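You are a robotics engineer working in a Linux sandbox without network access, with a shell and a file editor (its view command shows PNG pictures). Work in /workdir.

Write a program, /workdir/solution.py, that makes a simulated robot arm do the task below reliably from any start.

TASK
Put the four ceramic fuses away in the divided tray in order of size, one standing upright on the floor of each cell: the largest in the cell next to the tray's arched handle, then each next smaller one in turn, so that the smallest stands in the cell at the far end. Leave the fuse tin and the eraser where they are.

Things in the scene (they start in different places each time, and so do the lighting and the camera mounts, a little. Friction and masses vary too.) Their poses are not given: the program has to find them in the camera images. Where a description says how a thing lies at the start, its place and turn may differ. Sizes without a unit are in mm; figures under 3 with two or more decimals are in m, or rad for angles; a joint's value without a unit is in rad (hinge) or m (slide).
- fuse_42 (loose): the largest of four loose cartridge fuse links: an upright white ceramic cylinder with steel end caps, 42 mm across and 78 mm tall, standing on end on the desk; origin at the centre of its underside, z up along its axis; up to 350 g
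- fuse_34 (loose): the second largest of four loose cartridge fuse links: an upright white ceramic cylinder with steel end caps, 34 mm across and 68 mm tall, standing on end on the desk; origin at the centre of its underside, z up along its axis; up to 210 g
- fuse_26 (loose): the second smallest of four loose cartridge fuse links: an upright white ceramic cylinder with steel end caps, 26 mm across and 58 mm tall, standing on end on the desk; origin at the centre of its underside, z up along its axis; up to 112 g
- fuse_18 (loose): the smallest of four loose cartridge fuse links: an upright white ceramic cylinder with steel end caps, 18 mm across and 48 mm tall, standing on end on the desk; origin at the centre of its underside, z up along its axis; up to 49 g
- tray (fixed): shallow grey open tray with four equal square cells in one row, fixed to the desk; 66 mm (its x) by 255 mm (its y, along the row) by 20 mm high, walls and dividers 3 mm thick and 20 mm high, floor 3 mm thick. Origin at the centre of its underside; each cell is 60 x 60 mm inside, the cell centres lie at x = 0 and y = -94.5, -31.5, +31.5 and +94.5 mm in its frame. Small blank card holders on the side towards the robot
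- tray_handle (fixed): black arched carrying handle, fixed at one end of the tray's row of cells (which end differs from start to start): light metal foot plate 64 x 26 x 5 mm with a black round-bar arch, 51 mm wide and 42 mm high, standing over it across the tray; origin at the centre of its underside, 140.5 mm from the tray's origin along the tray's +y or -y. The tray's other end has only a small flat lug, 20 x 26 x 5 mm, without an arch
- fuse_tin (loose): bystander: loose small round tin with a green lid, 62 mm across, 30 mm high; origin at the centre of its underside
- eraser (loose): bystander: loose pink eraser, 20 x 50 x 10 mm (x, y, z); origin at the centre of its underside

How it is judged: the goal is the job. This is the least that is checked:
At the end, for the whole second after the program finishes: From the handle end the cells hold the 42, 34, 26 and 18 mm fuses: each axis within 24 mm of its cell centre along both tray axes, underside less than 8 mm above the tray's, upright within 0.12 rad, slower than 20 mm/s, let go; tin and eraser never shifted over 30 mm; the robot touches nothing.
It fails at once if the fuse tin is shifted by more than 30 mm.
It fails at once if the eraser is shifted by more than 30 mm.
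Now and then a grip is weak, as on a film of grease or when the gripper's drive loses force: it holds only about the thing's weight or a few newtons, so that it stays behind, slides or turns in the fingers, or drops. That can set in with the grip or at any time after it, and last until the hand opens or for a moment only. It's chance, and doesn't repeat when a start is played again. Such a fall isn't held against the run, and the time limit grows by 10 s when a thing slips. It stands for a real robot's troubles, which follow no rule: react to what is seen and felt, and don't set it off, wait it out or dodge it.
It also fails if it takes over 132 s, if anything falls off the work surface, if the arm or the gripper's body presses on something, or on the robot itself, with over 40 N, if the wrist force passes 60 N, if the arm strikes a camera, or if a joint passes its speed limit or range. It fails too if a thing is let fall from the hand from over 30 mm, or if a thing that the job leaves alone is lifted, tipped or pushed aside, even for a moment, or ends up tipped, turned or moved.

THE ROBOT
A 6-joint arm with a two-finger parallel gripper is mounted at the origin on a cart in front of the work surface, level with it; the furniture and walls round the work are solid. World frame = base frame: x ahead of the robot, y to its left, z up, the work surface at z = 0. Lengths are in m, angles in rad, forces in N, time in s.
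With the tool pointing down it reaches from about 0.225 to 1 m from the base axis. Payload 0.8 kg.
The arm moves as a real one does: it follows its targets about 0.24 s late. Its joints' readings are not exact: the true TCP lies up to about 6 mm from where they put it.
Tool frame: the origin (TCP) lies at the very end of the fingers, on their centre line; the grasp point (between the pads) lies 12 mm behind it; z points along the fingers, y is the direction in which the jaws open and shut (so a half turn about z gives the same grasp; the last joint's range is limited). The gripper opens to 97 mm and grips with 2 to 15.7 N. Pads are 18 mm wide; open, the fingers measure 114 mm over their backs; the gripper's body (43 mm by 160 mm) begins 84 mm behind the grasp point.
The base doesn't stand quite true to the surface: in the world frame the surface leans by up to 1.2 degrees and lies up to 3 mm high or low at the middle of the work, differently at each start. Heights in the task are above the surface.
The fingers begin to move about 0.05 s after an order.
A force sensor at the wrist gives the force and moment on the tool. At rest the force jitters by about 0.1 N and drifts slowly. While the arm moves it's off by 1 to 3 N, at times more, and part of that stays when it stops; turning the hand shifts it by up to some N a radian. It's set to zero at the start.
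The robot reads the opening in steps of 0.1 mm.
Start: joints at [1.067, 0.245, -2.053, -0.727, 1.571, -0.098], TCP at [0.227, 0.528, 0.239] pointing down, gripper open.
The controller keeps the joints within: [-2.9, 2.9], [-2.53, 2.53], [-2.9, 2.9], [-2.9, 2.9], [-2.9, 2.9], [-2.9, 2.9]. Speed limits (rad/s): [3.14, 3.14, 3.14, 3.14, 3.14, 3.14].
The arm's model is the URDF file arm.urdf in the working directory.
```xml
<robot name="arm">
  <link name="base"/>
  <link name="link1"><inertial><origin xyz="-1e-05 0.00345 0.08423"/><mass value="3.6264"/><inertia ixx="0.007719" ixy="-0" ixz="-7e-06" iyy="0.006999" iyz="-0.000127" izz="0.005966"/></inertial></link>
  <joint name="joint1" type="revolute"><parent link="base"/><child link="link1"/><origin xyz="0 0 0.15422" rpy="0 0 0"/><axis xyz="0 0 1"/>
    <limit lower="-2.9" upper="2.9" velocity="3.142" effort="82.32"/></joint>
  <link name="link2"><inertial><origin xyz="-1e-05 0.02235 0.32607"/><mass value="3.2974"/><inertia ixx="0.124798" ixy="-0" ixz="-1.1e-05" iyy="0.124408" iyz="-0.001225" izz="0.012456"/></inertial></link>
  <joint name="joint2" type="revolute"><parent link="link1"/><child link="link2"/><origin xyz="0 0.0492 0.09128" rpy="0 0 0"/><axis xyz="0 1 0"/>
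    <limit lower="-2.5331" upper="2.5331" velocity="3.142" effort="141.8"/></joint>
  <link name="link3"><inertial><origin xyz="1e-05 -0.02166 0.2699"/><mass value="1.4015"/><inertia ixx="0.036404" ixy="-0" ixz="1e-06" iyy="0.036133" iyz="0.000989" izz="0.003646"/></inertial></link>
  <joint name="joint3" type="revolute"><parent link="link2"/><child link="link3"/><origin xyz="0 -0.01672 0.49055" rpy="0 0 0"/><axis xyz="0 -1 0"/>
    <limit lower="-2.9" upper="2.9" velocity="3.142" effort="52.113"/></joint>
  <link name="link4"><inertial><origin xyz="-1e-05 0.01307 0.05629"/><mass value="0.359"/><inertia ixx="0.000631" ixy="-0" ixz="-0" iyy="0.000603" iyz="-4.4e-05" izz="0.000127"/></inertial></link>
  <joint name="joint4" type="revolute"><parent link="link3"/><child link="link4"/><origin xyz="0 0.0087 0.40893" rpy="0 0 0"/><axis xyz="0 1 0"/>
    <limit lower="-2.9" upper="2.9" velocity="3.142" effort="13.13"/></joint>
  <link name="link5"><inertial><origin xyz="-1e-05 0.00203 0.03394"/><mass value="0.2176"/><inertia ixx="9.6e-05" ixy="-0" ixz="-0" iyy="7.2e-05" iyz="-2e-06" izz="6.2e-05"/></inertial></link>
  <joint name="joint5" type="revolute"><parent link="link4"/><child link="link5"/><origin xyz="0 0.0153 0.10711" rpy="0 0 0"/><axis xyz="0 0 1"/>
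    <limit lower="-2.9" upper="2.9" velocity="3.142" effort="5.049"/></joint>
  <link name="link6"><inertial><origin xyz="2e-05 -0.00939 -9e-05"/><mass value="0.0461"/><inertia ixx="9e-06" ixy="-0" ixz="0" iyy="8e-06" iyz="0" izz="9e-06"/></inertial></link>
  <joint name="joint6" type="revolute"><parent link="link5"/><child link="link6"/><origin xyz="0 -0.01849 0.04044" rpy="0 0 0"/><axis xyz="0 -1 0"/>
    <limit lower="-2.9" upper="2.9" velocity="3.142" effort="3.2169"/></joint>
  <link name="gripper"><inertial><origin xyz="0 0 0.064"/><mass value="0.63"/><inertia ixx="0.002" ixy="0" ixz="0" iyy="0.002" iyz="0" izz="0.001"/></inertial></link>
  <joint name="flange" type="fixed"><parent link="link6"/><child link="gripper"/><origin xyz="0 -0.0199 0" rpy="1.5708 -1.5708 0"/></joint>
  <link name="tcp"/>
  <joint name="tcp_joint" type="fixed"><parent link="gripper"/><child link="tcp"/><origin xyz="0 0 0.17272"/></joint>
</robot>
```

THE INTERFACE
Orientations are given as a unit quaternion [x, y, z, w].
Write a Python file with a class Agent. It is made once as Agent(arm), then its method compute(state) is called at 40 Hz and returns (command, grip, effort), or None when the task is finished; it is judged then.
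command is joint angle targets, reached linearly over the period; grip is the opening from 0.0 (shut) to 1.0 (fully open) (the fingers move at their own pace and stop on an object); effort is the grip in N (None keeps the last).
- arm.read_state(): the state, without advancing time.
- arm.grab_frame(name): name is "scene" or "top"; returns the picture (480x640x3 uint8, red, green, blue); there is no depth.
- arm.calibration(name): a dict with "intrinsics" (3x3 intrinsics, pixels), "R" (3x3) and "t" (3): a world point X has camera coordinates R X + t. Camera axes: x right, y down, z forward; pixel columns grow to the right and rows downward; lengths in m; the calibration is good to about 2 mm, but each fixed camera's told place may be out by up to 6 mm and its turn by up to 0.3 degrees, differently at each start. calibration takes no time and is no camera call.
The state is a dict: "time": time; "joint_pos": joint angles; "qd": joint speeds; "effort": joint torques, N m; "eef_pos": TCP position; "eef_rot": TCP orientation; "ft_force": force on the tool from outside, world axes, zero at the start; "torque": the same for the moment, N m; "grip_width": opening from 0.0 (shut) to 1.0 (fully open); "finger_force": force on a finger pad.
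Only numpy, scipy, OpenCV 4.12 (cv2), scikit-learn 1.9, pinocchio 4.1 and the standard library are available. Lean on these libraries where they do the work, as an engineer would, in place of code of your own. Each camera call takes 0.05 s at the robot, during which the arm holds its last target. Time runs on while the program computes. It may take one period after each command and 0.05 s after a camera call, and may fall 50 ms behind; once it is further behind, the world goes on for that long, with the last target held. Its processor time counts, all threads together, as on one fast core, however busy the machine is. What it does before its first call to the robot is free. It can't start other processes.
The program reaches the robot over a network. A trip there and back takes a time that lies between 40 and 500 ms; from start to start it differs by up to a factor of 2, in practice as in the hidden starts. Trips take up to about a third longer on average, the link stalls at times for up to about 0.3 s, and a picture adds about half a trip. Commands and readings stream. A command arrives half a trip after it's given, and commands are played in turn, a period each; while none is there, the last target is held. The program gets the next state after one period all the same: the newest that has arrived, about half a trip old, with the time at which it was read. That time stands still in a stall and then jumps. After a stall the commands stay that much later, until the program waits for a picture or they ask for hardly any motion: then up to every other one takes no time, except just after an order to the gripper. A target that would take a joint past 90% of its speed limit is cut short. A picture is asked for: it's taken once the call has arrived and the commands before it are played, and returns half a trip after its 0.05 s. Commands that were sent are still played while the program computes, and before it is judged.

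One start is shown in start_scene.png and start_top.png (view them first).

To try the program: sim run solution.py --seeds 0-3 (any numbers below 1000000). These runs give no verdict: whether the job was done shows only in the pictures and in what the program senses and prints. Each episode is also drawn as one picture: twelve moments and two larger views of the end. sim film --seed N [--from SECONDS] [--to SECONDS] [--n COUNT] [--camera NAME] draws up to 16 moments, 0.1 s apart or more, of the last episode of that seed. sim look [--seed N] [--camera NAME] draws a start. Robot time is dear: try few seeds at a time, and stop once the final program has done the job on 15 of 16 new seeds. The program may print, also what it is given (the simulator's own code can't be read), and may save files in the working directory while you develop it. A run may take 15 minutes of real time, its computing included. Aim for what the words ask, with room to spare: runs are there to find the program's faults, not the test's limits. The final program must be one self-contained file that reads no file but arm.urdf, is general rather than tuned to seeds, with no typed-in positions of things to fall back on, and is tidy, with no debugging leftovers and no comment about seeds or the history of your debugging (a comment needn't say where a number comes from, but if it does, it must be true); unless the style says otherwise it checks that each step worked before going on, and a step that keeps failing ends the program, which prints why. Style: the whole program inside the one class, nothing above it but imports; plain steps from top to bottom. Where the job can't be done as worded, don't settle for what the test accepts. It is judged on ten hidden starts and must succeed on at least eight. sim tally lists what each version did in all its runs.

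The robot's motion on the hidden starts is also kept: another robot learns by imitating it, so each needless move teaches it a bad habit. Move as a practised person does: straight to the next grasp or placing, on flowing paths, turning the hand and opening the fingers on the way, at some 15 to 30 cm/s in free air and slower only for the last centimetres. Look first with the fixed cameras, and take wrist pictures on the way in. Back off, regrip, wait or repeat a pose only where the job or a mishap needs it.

View /workdir/start_scene.png

View /workdir/start_top.png

```bash
cd /workdir; ls -la; cat arm.urdf | head -50; sim --help; sim run --help; sim look --help; nproc; python -V
```

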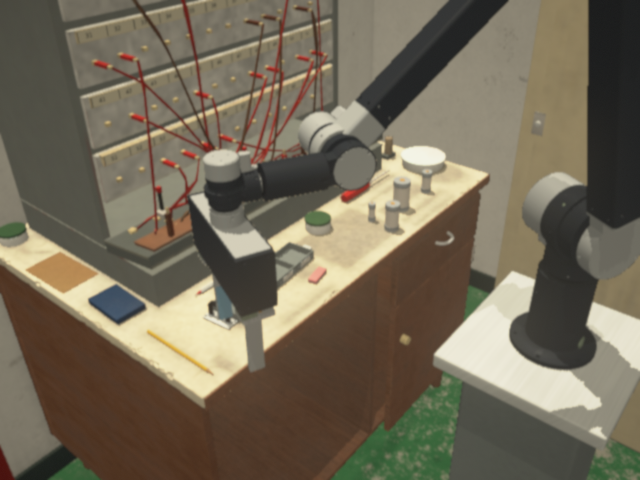

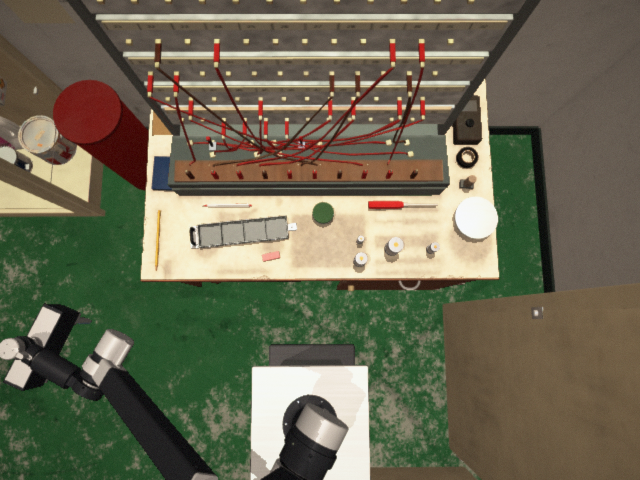

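```text
total 840
drwxr-xr-x  3 agent agent   4096 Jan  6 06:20 .
drwxr-xr-x 23 root  root    4096 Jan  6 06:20 ..
-rw-r--r--  1 agent agent   3025 Jan  1  1970 arm.urdf
drwxr-xr-x  2 agent agent   4096 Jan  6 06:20 pics
-rw-r--r--  1 agent agent 336940 Jan  1  1970 start_scene.png
-rw-r--r--  1 agent agent 499953 Jan  1  1970 start_top.png
<robot name="arm">
  <link name="base"/>
  <link name="link1"><inertial><origin xyz="-1e-05 0.00345 0.08423"/><mass value="3.6264"/><inertia ixx="0.007719" ixy="-0" ixz="-7e-06" iyy="0.006999" iyz="-0.000127" izz="0.005966"/></inertial></link>
  <joint name="joint1" type="revolute"><parent link="base"/><child link="link1"/><origin xyz="0 0 0.15422" rpy="0 0 0"/><axis xyz="0 0 1"/>
    <limit lower="-2.9" upper="2.9" velocity="3.142" effort="82.32"/></joint>
  <link name="link2"><inertial><origin xyz="-1e-05 0.02235 0.32607"/><mass value="3.2974"/><inertia ixx="0.124798" ixy="-0" ixz="-1.1e-05" iyy="0.124408" iyz="-0.001225" izz="0.012456"/></inertial></link>
  <joint name="joint2" type="revolute"><parent link="link1"/><child link="link2"/><origin xyz="0 0.0492 0.09128" rpy="0 0 0"/><axis xyz="0 1 0"/>
    <limit lower="-2.5331" upper="2.5331" velocity="3.142" effort="141.8"/></joint>
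  <link name="link3"><inertial><origin xyz="1e-05 -0.02166 0.2699"/><mass value="1.4015"/><inertia ixx="0.036404" ixy="-0" ixz="1e-06" iyy="0.036133" iyz="0.000989" izz="0.003646"/></inertial></link>
  <joint name="joint3" type="revolute"><parent link="link2"/><child link="link3"/><origin xyz="0 -0.01672 0.49055" rpy="0 0 0"/><axis xyz="0 -1 0"/>
    <limit lower="-2.9" upper="2.9" velocity="3.142" effort="52.113"/></joint>
  <link name="link4"><inertial><origin xyz="-1e-05 0.01307 0.05629"/><mass value="0.359"/><inertia ixx="0.000631" ixy="-0" ixz="-0" iyy="0.000603" iyz="-4.4e-05" izz="0.000127"/></inertial></link>
  <joint name="joint4" type="revolute"><parent link="link3"/><child link="link4"/><origin xyz="0 0.0087 0.40893" rpy="0 0 0"/><axis xyz="0 1 0"/>
    <limit lower="-2.9" upper="2.9" velocity="3.142" effort="13.13"/></joint>
  <link name="link5"><inertial><origin xyz="-1e-05 0.00203 0.03394"/><mass value="0.2176"/><inertia ixx="9.6e-05" ixy="-0" ixz="-0" iyy="7.2e-05" iyz="-2e-06" izz="6.2e-05"/></inertial></link>
  <joint name="joint5" type="revolute"><parent link="link4"/><child link="link5"/><origin xyz="0 0.0153 0.10711" rpy="0 0 0"/><axis xyz="0 0 1"/>
    <limit lower="-2.9" upper="2.9" velocity="3.142" effort="5.049"/></joint>
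  <link name="link6"><inertial><origin xyz="2e-05 -0.00939 -9e-05"/><mass value="0.0461"/><inertia ixx="9e-06" ixy="-0" ixz="0" iyy="8e-06" iyz="0" izz="9e-06"/></inertial></link>
  <joint name="joint6" type="revolute"><parent link="link5"/><child link="link6"/><origin xyz="0 -0.01849 0.04044" rpy="0 0 0"/><axis xyz="0 -1 0"/>
    <limit lower="-2.9" upper="2.9" velocity="3.142" effort="3.2169"/></joint>
  <link name="gripper"><inertial><origin xyz="0 0 0.064"/><mass value="0.63"/><inertia ixx="0.002" ixy="0" ixz="0" iyy="0.002" iyz="0" izz="0.001"/></inertial></link>
  <joint name="flange" type="fixed"><parent link="link6"/><child link="gripper"/><origin xyz="0 -0.0199 0" rpy="1.5708 -1.5708 0"/></joint>
  <link name="tcp"/>
  <joint name="tcp_joint" type="fixed"><parent link="gripper"/><child link="tcp"/><origin xyz="0 0 0.17272"/></joint>
</robot>usage: sim [-h] {run,look,film,tally} ...

positional arguments:
  {run,look,film,tally}

options:
  -h, --help            show this help message and exit
usage: sim run [-h] [--seeds SEEDS] [--film] program

positional arguments:
  program

options:
  -h, --help     show this help message and exit
  --seeds SEEDS
  --film
usage: sim look [-h] [--seed SEED] [--camera CAMERA]

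options:
  -h, --help       show this help message and exit
  --seed SEED
  --camera CAMERA
4
Python 3.13.15
```

```bash
cd /workdir; for s in 0 1 2 3 4 5; do sim look --seed $s; done; sim look --seed 0 --camera top; ls -la pics; sim film --help; sim tally
```

```text
picture: /workdir/pics/look_1.png
picture: /workdir/pics/look_2.png
picture: /workdir/pics/look_3.png
picture: /workdir/pics/look_4.png
picture: /workdir/pics/look_5.png
picture: /workdir/pics/look_6.png
picture: /workdir/pics/look_7.png
total 2520
drwxr-xr-x 2 agent agent   4096 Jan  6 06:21 .
drwxr-xr-x 3 agent agent   4096 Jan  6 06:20 ..
-rw-r--r-- 1 agent agent 331701 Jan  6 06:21 look_1.png
-rw-r--r-- 1 agent agent 342303 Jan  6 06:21 look_2.png
-rw-r--r-- 1 agent agent 349438 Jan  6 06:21 look_3.png
-rw-r--r-- 1 agent agent 342412 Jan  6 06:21 look_4.png
-rw-r--r-- 1 agent agent 343773 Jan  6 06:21 look_5.png
-rw-r--r-- 1 agent agent 352136 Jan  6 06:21 look_6.png
-rw-r--r-- 1 agent agent 500475 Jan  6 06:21 look_7.png
usage: sim film [-h] [--seed SEED] [--from START] [--to STOP] [--n N]
                [--camera CAMERA]

options:
  -h, --help       show this help message and exit
  --seed SEED
  --from START
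  --to STOP
  --n N
  --camera CAMERA
no runs yet
```

```bash
cd /workdir; mkdir -p dev; for s in $(seq 0 23); do for c in top scene; do p=$(sim look --seed $s --camera $c | awk '{print $2}'); cp $p dev/${c}_$s.png; done; done
cat > dev/mont.py <<E
import cv2,numpy as np
for k in range(2):
    ims=[cv2.resize(cv2.imread(f'dev/top_{s}.png')[150:310,120:520],None,fx=1.6,fy=1.6,interpolation=cv2.INTER_CUBIC) for s in range(k*12,k*12+12)]
    cv2.imwrite(f'dev/m{k}.png',np.vstack([np.hstack(ims[i*3:i*3+3]) for i in range(4)]))
ims=[cv2.imread(f'dev/scene_{s}.png') for s in range(6)]
cv2.imwrite(f'dev/ms.png',np.vstack([np.hstack(ims[i*3:i*3+3]) for i in range(2)]))
E
python dev/mont.py
```

View /workdir/dev/m0.png

View /workdir/dev/m1.png

View /workdir/dev/ms.png

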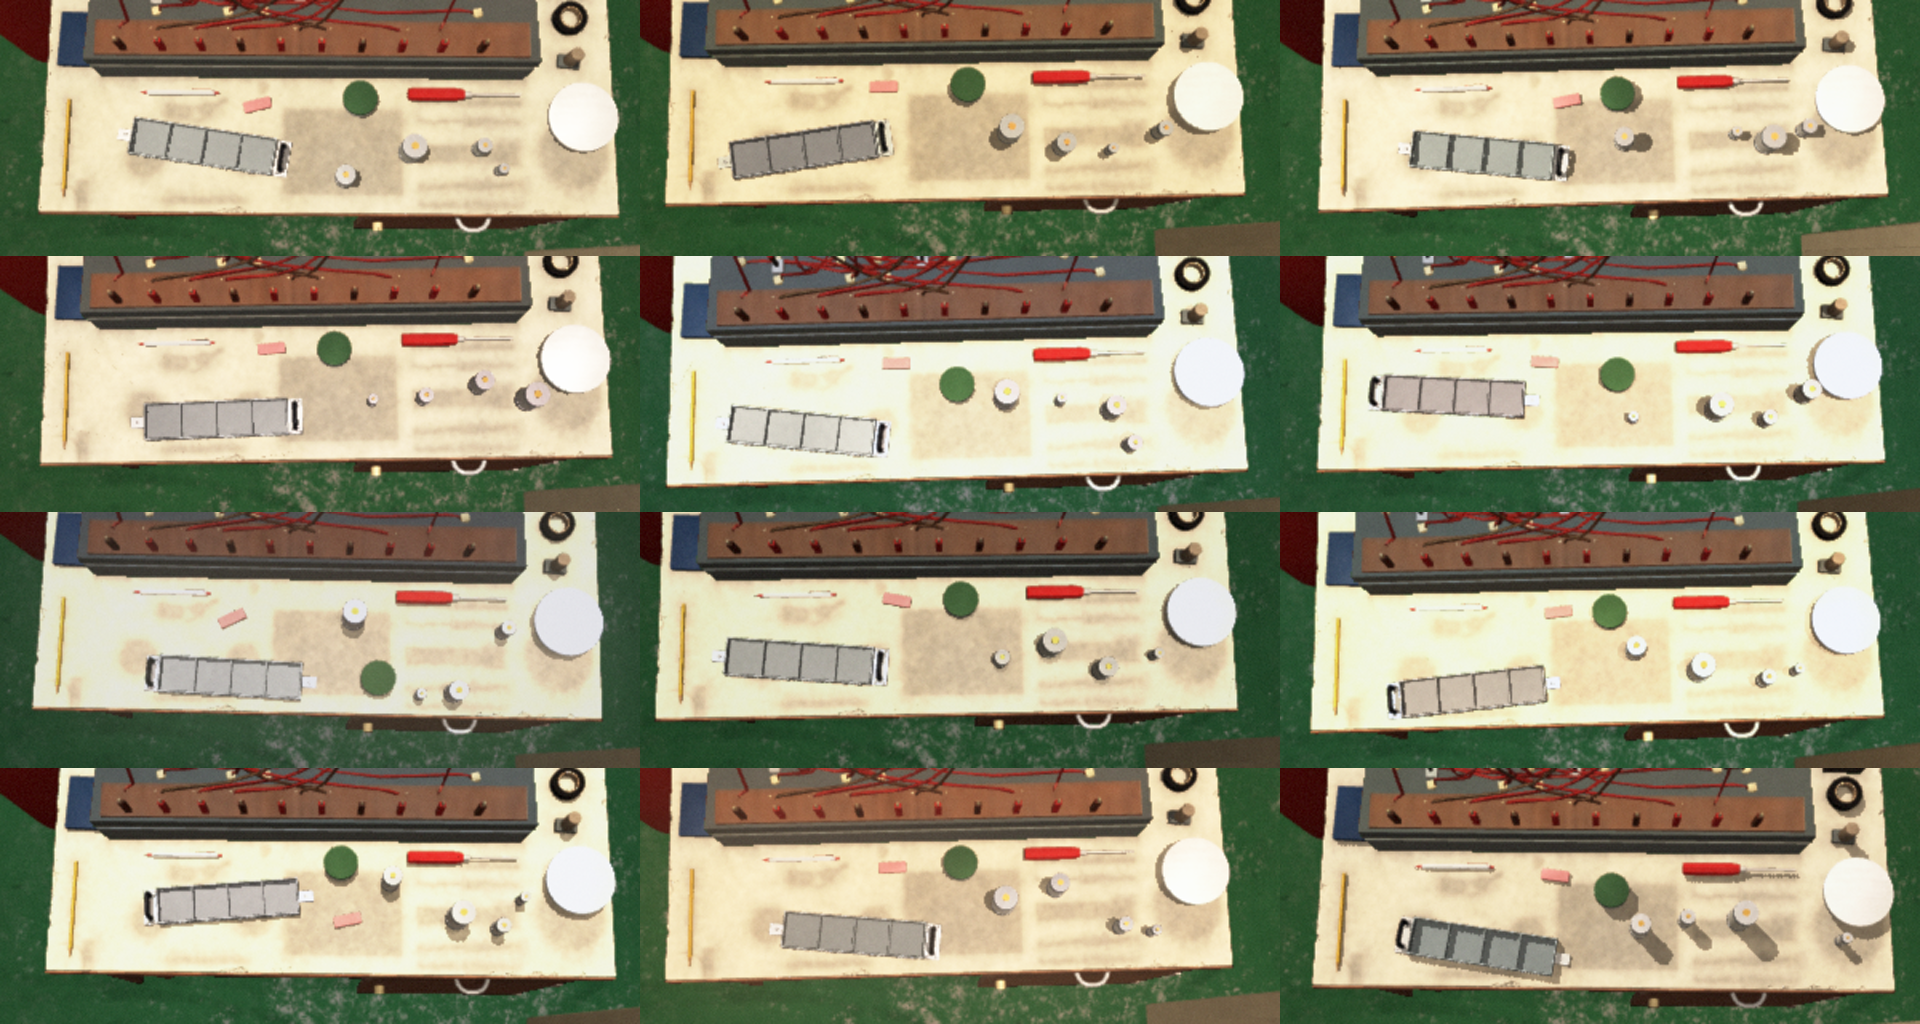

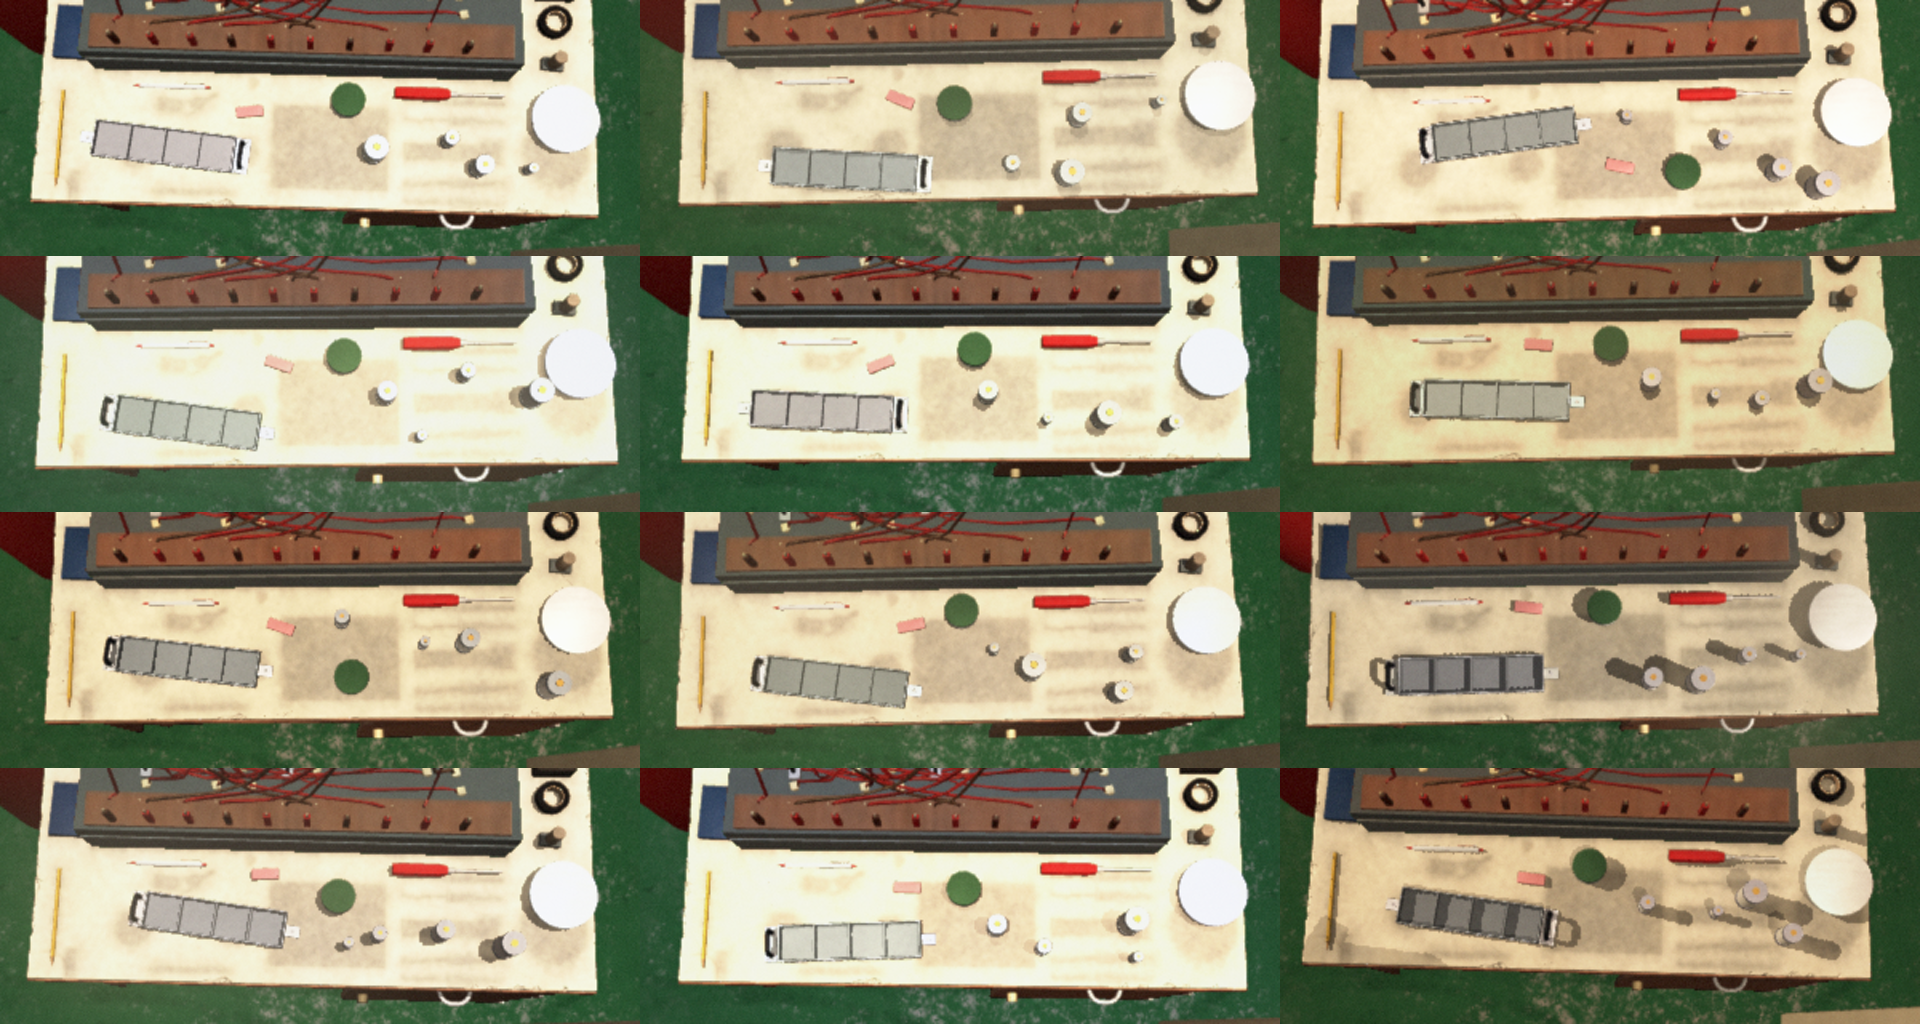

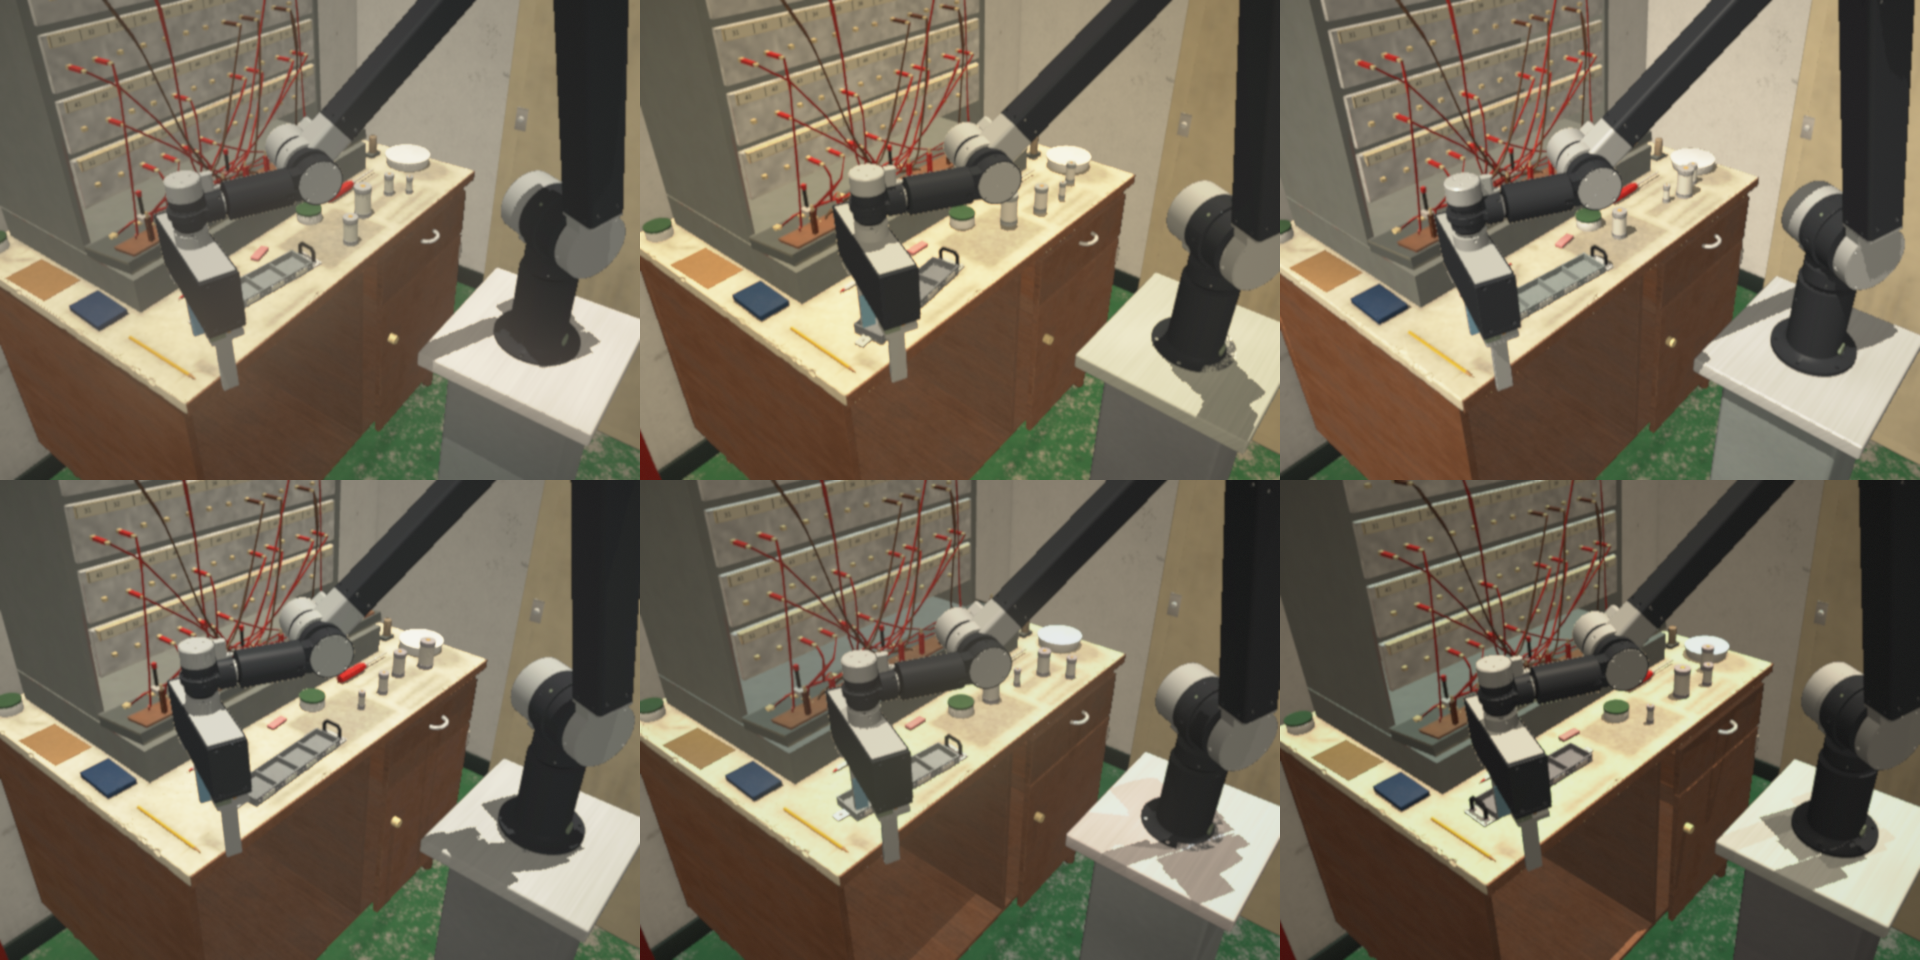

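```bash
cd /workdir; cat > dev/probe.py <<E
import numpy as np, pickle, time, glob
class Agent:
    def __init__(s, arm):
        s.arm=arm
    def compute(s, st):
        a=s.arm
        d={'st':st}
        for c in ('top','scene'):
            d[c]=a.grab_frame(c); d[c+'_cal']=a.calibration(c); print(a.read_state()['time'])
        n=len(glob.glob('/workdir/dev/probe_*.pkl'))
        pickle.dump(d,open(f'/workdir/dev/probe_{n}.pkl','wb'))
        if n<2: print(st,d['top_cal'],d['scene_cal'])
        return None
E
time sim run dev/probe.py --seeds 0-3; ls dev/*.pkl
cat > dev/z.py <<E
import cv2,numpy as np
ims=[cv2.resize(cv2.imread(f'dev/top_{s}.png')[190:285,325:485],None,fx=4,fy=4,interpolation=cv2.INTER_NEAREST) for s in [0,1,2,4,6,7,11,13,15,18,20,23]]
cv2.imwrite(f'dev/z.png',np.vstack([np.hstack(ims[i*3:i*3+3]) for i in range(4)]))
E
python dev/z.py
```

View /workdir/dev/z.png

```text
seed 0: ran (1.64 s)
  peaks (forces smoothed over 0.04 s; joint_speed as a share of its limit): {'wrist_N': 0.01, 'joint_speed': 0.0}
  printed:
    0.125
    0.2667
    {'time': 0.0, 'joint_pos': array([ 1.0665751 ,  0.24579164, -2.05313799, -0.72614254,  1.5708032 ,
           -0.09847295]), 'qd': array([ 0.00185816, -0.00087372, -0.00379971, -0.00123839, -0.00267731,
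           -0.00040962]), 'effort': array([-2.83368482e-02, -1.38745291e+01,  9.93830474e+00, -1.51827392e+00,
           -7.90786446e-03,  1.22034141e-02]), 'eef_pos': array([0.22676259, 0.52786189, 0.23776951]), 'eef_rot': array([ 8.35076349e-01,  5.50133167e-01, -8.82628610e-04,  4.60176816e-04]), 'ft_force': array([0., 0., 0.]), 'torque': array([-4.27878660e-05, -6.02038944e-04,  3.64179618e-04]), 'finger_force': 0.0, 'grip_width': 1.0004142502071252} {'intrinsics': array([[474.47023513,   0.        , 318.48112795],
           [  0.        , 474.47023513, 236.5909814 ],
           [  0.        ,   0.        ,   1.        ]]), 'R': array([[ 0.00261476, -0.99995687, -0.00891196],
           [-0.98767849, -0.00118795, -0.15649215],
           [ 0.15647482,  0.00921134, -0.98763899]]), 't': array([-0.01215968,  0.51916749,  1.27230908])} {'intrinsics': array([[626.05025227,   0.        , 330.4708644 ],
           [  0.        , 626.05025227, 227.06997515],
           [  0.        ,   0.        ,   1.        ]]), 'R': array([[-0.79603987, -0.60456414, -0.02868305],
           [-0.3059391 ,  0.44282113, -0.84279933],
           [ 0.52222772, -0.66212661, -0.53746308]]), 't': array([0.36126094, 0.19470063, 1.12461967])}
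seed 1: ran (1.67 s)
  peaks (forces smoothed over 0.04 s; joint_speed as a share of its limit): {'wrist_N': 0.01, 'joint_speed': 0.0}
  printed:
    0.1333
    0.325
seed 2: ran (1.78 s)
  peaks (forces smoothed over 0.04 s; joint_speed as a share of its limit): {'wrist_N': 0.01, 'joint_speed': 0.0}
  printed:
    0.2333
    0.4333
seed 3: ran (1.69 s)
  peaks (forces smoothed over 0.04 s; joint_speed as a share of its limit): {'wrist_N': 0.01, 'joint_speed': 0.0}
  printed:
    0.15
    0.3333
    {'time': 0.0, 'joint_pos': array([ 1.06660271,  0.24582077, -2.05321652, -0.7261525 ,  1.57084107,
           -0.09840109]), 'qd': array([-0.00151116,  0.00184315,  0.0001439 ,  0.00222559, -0.00075558,
           -0.00153737]), 'effort': array([ 2.43650432e-01, -1.40663644e+01,  7.86042098e+00, -1.48138030e+00,
            2.11377070e-02, -4.40206780e-03]), 'eef_pos': array([0.22672358, 0.52784041, 0.2377188 ]), 'eef_rot': array([ 8.35088489e-01,  5.50114646e-01, -9.34651423e-04,  4.66198480e-04]), 'ft_force': array([0., 0., 0.]), 'torque': array([-0.00549337,  0.00086041,  0.00418774]), 'finger_force': 0.0, 'grip_width': 1.0004142502071252} {'intrinsics': array([[474.47023513,   0.        , 318.48112795],
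           [  0.        , 474.47023513, 236.5909814 ],
           [  0.        ,   0.        ,   1.        ]]), 'R': array([[-0.01225066, -0.99987085, -0.01040259],
           [-0.98714105,  0.01375162, -0.15925901],
           [ 0.15938149,  0.00831779, -0.98718203]]), 't': array([-0.01724323,  0.49913474,  1.28479624])} {'intrinsics': array([[626.05025227,   0.        , 330.4708644 ],
           [  0.        , 626.05025227, 227.06997515],
           [  0.        ,   0.        ,   1.        ]]), 'R': array([[-0.76774943, -0.64074911,  0.00117925],
           [-0.335175  ,  0.4000388 , -0.85301036],
           [ 0.54609388, -0.65529348, -0.52189264]]), 't': array([0.37827133, 0.21293878, 1.12190462])}
4 run
dev/probe_0.pkl
dev/probe_1.pkl
dev/probe_2.pkl
dev/probe_3.pkl

real	0m5.699s
user	0m0.041s
sys	0m0.016s
```

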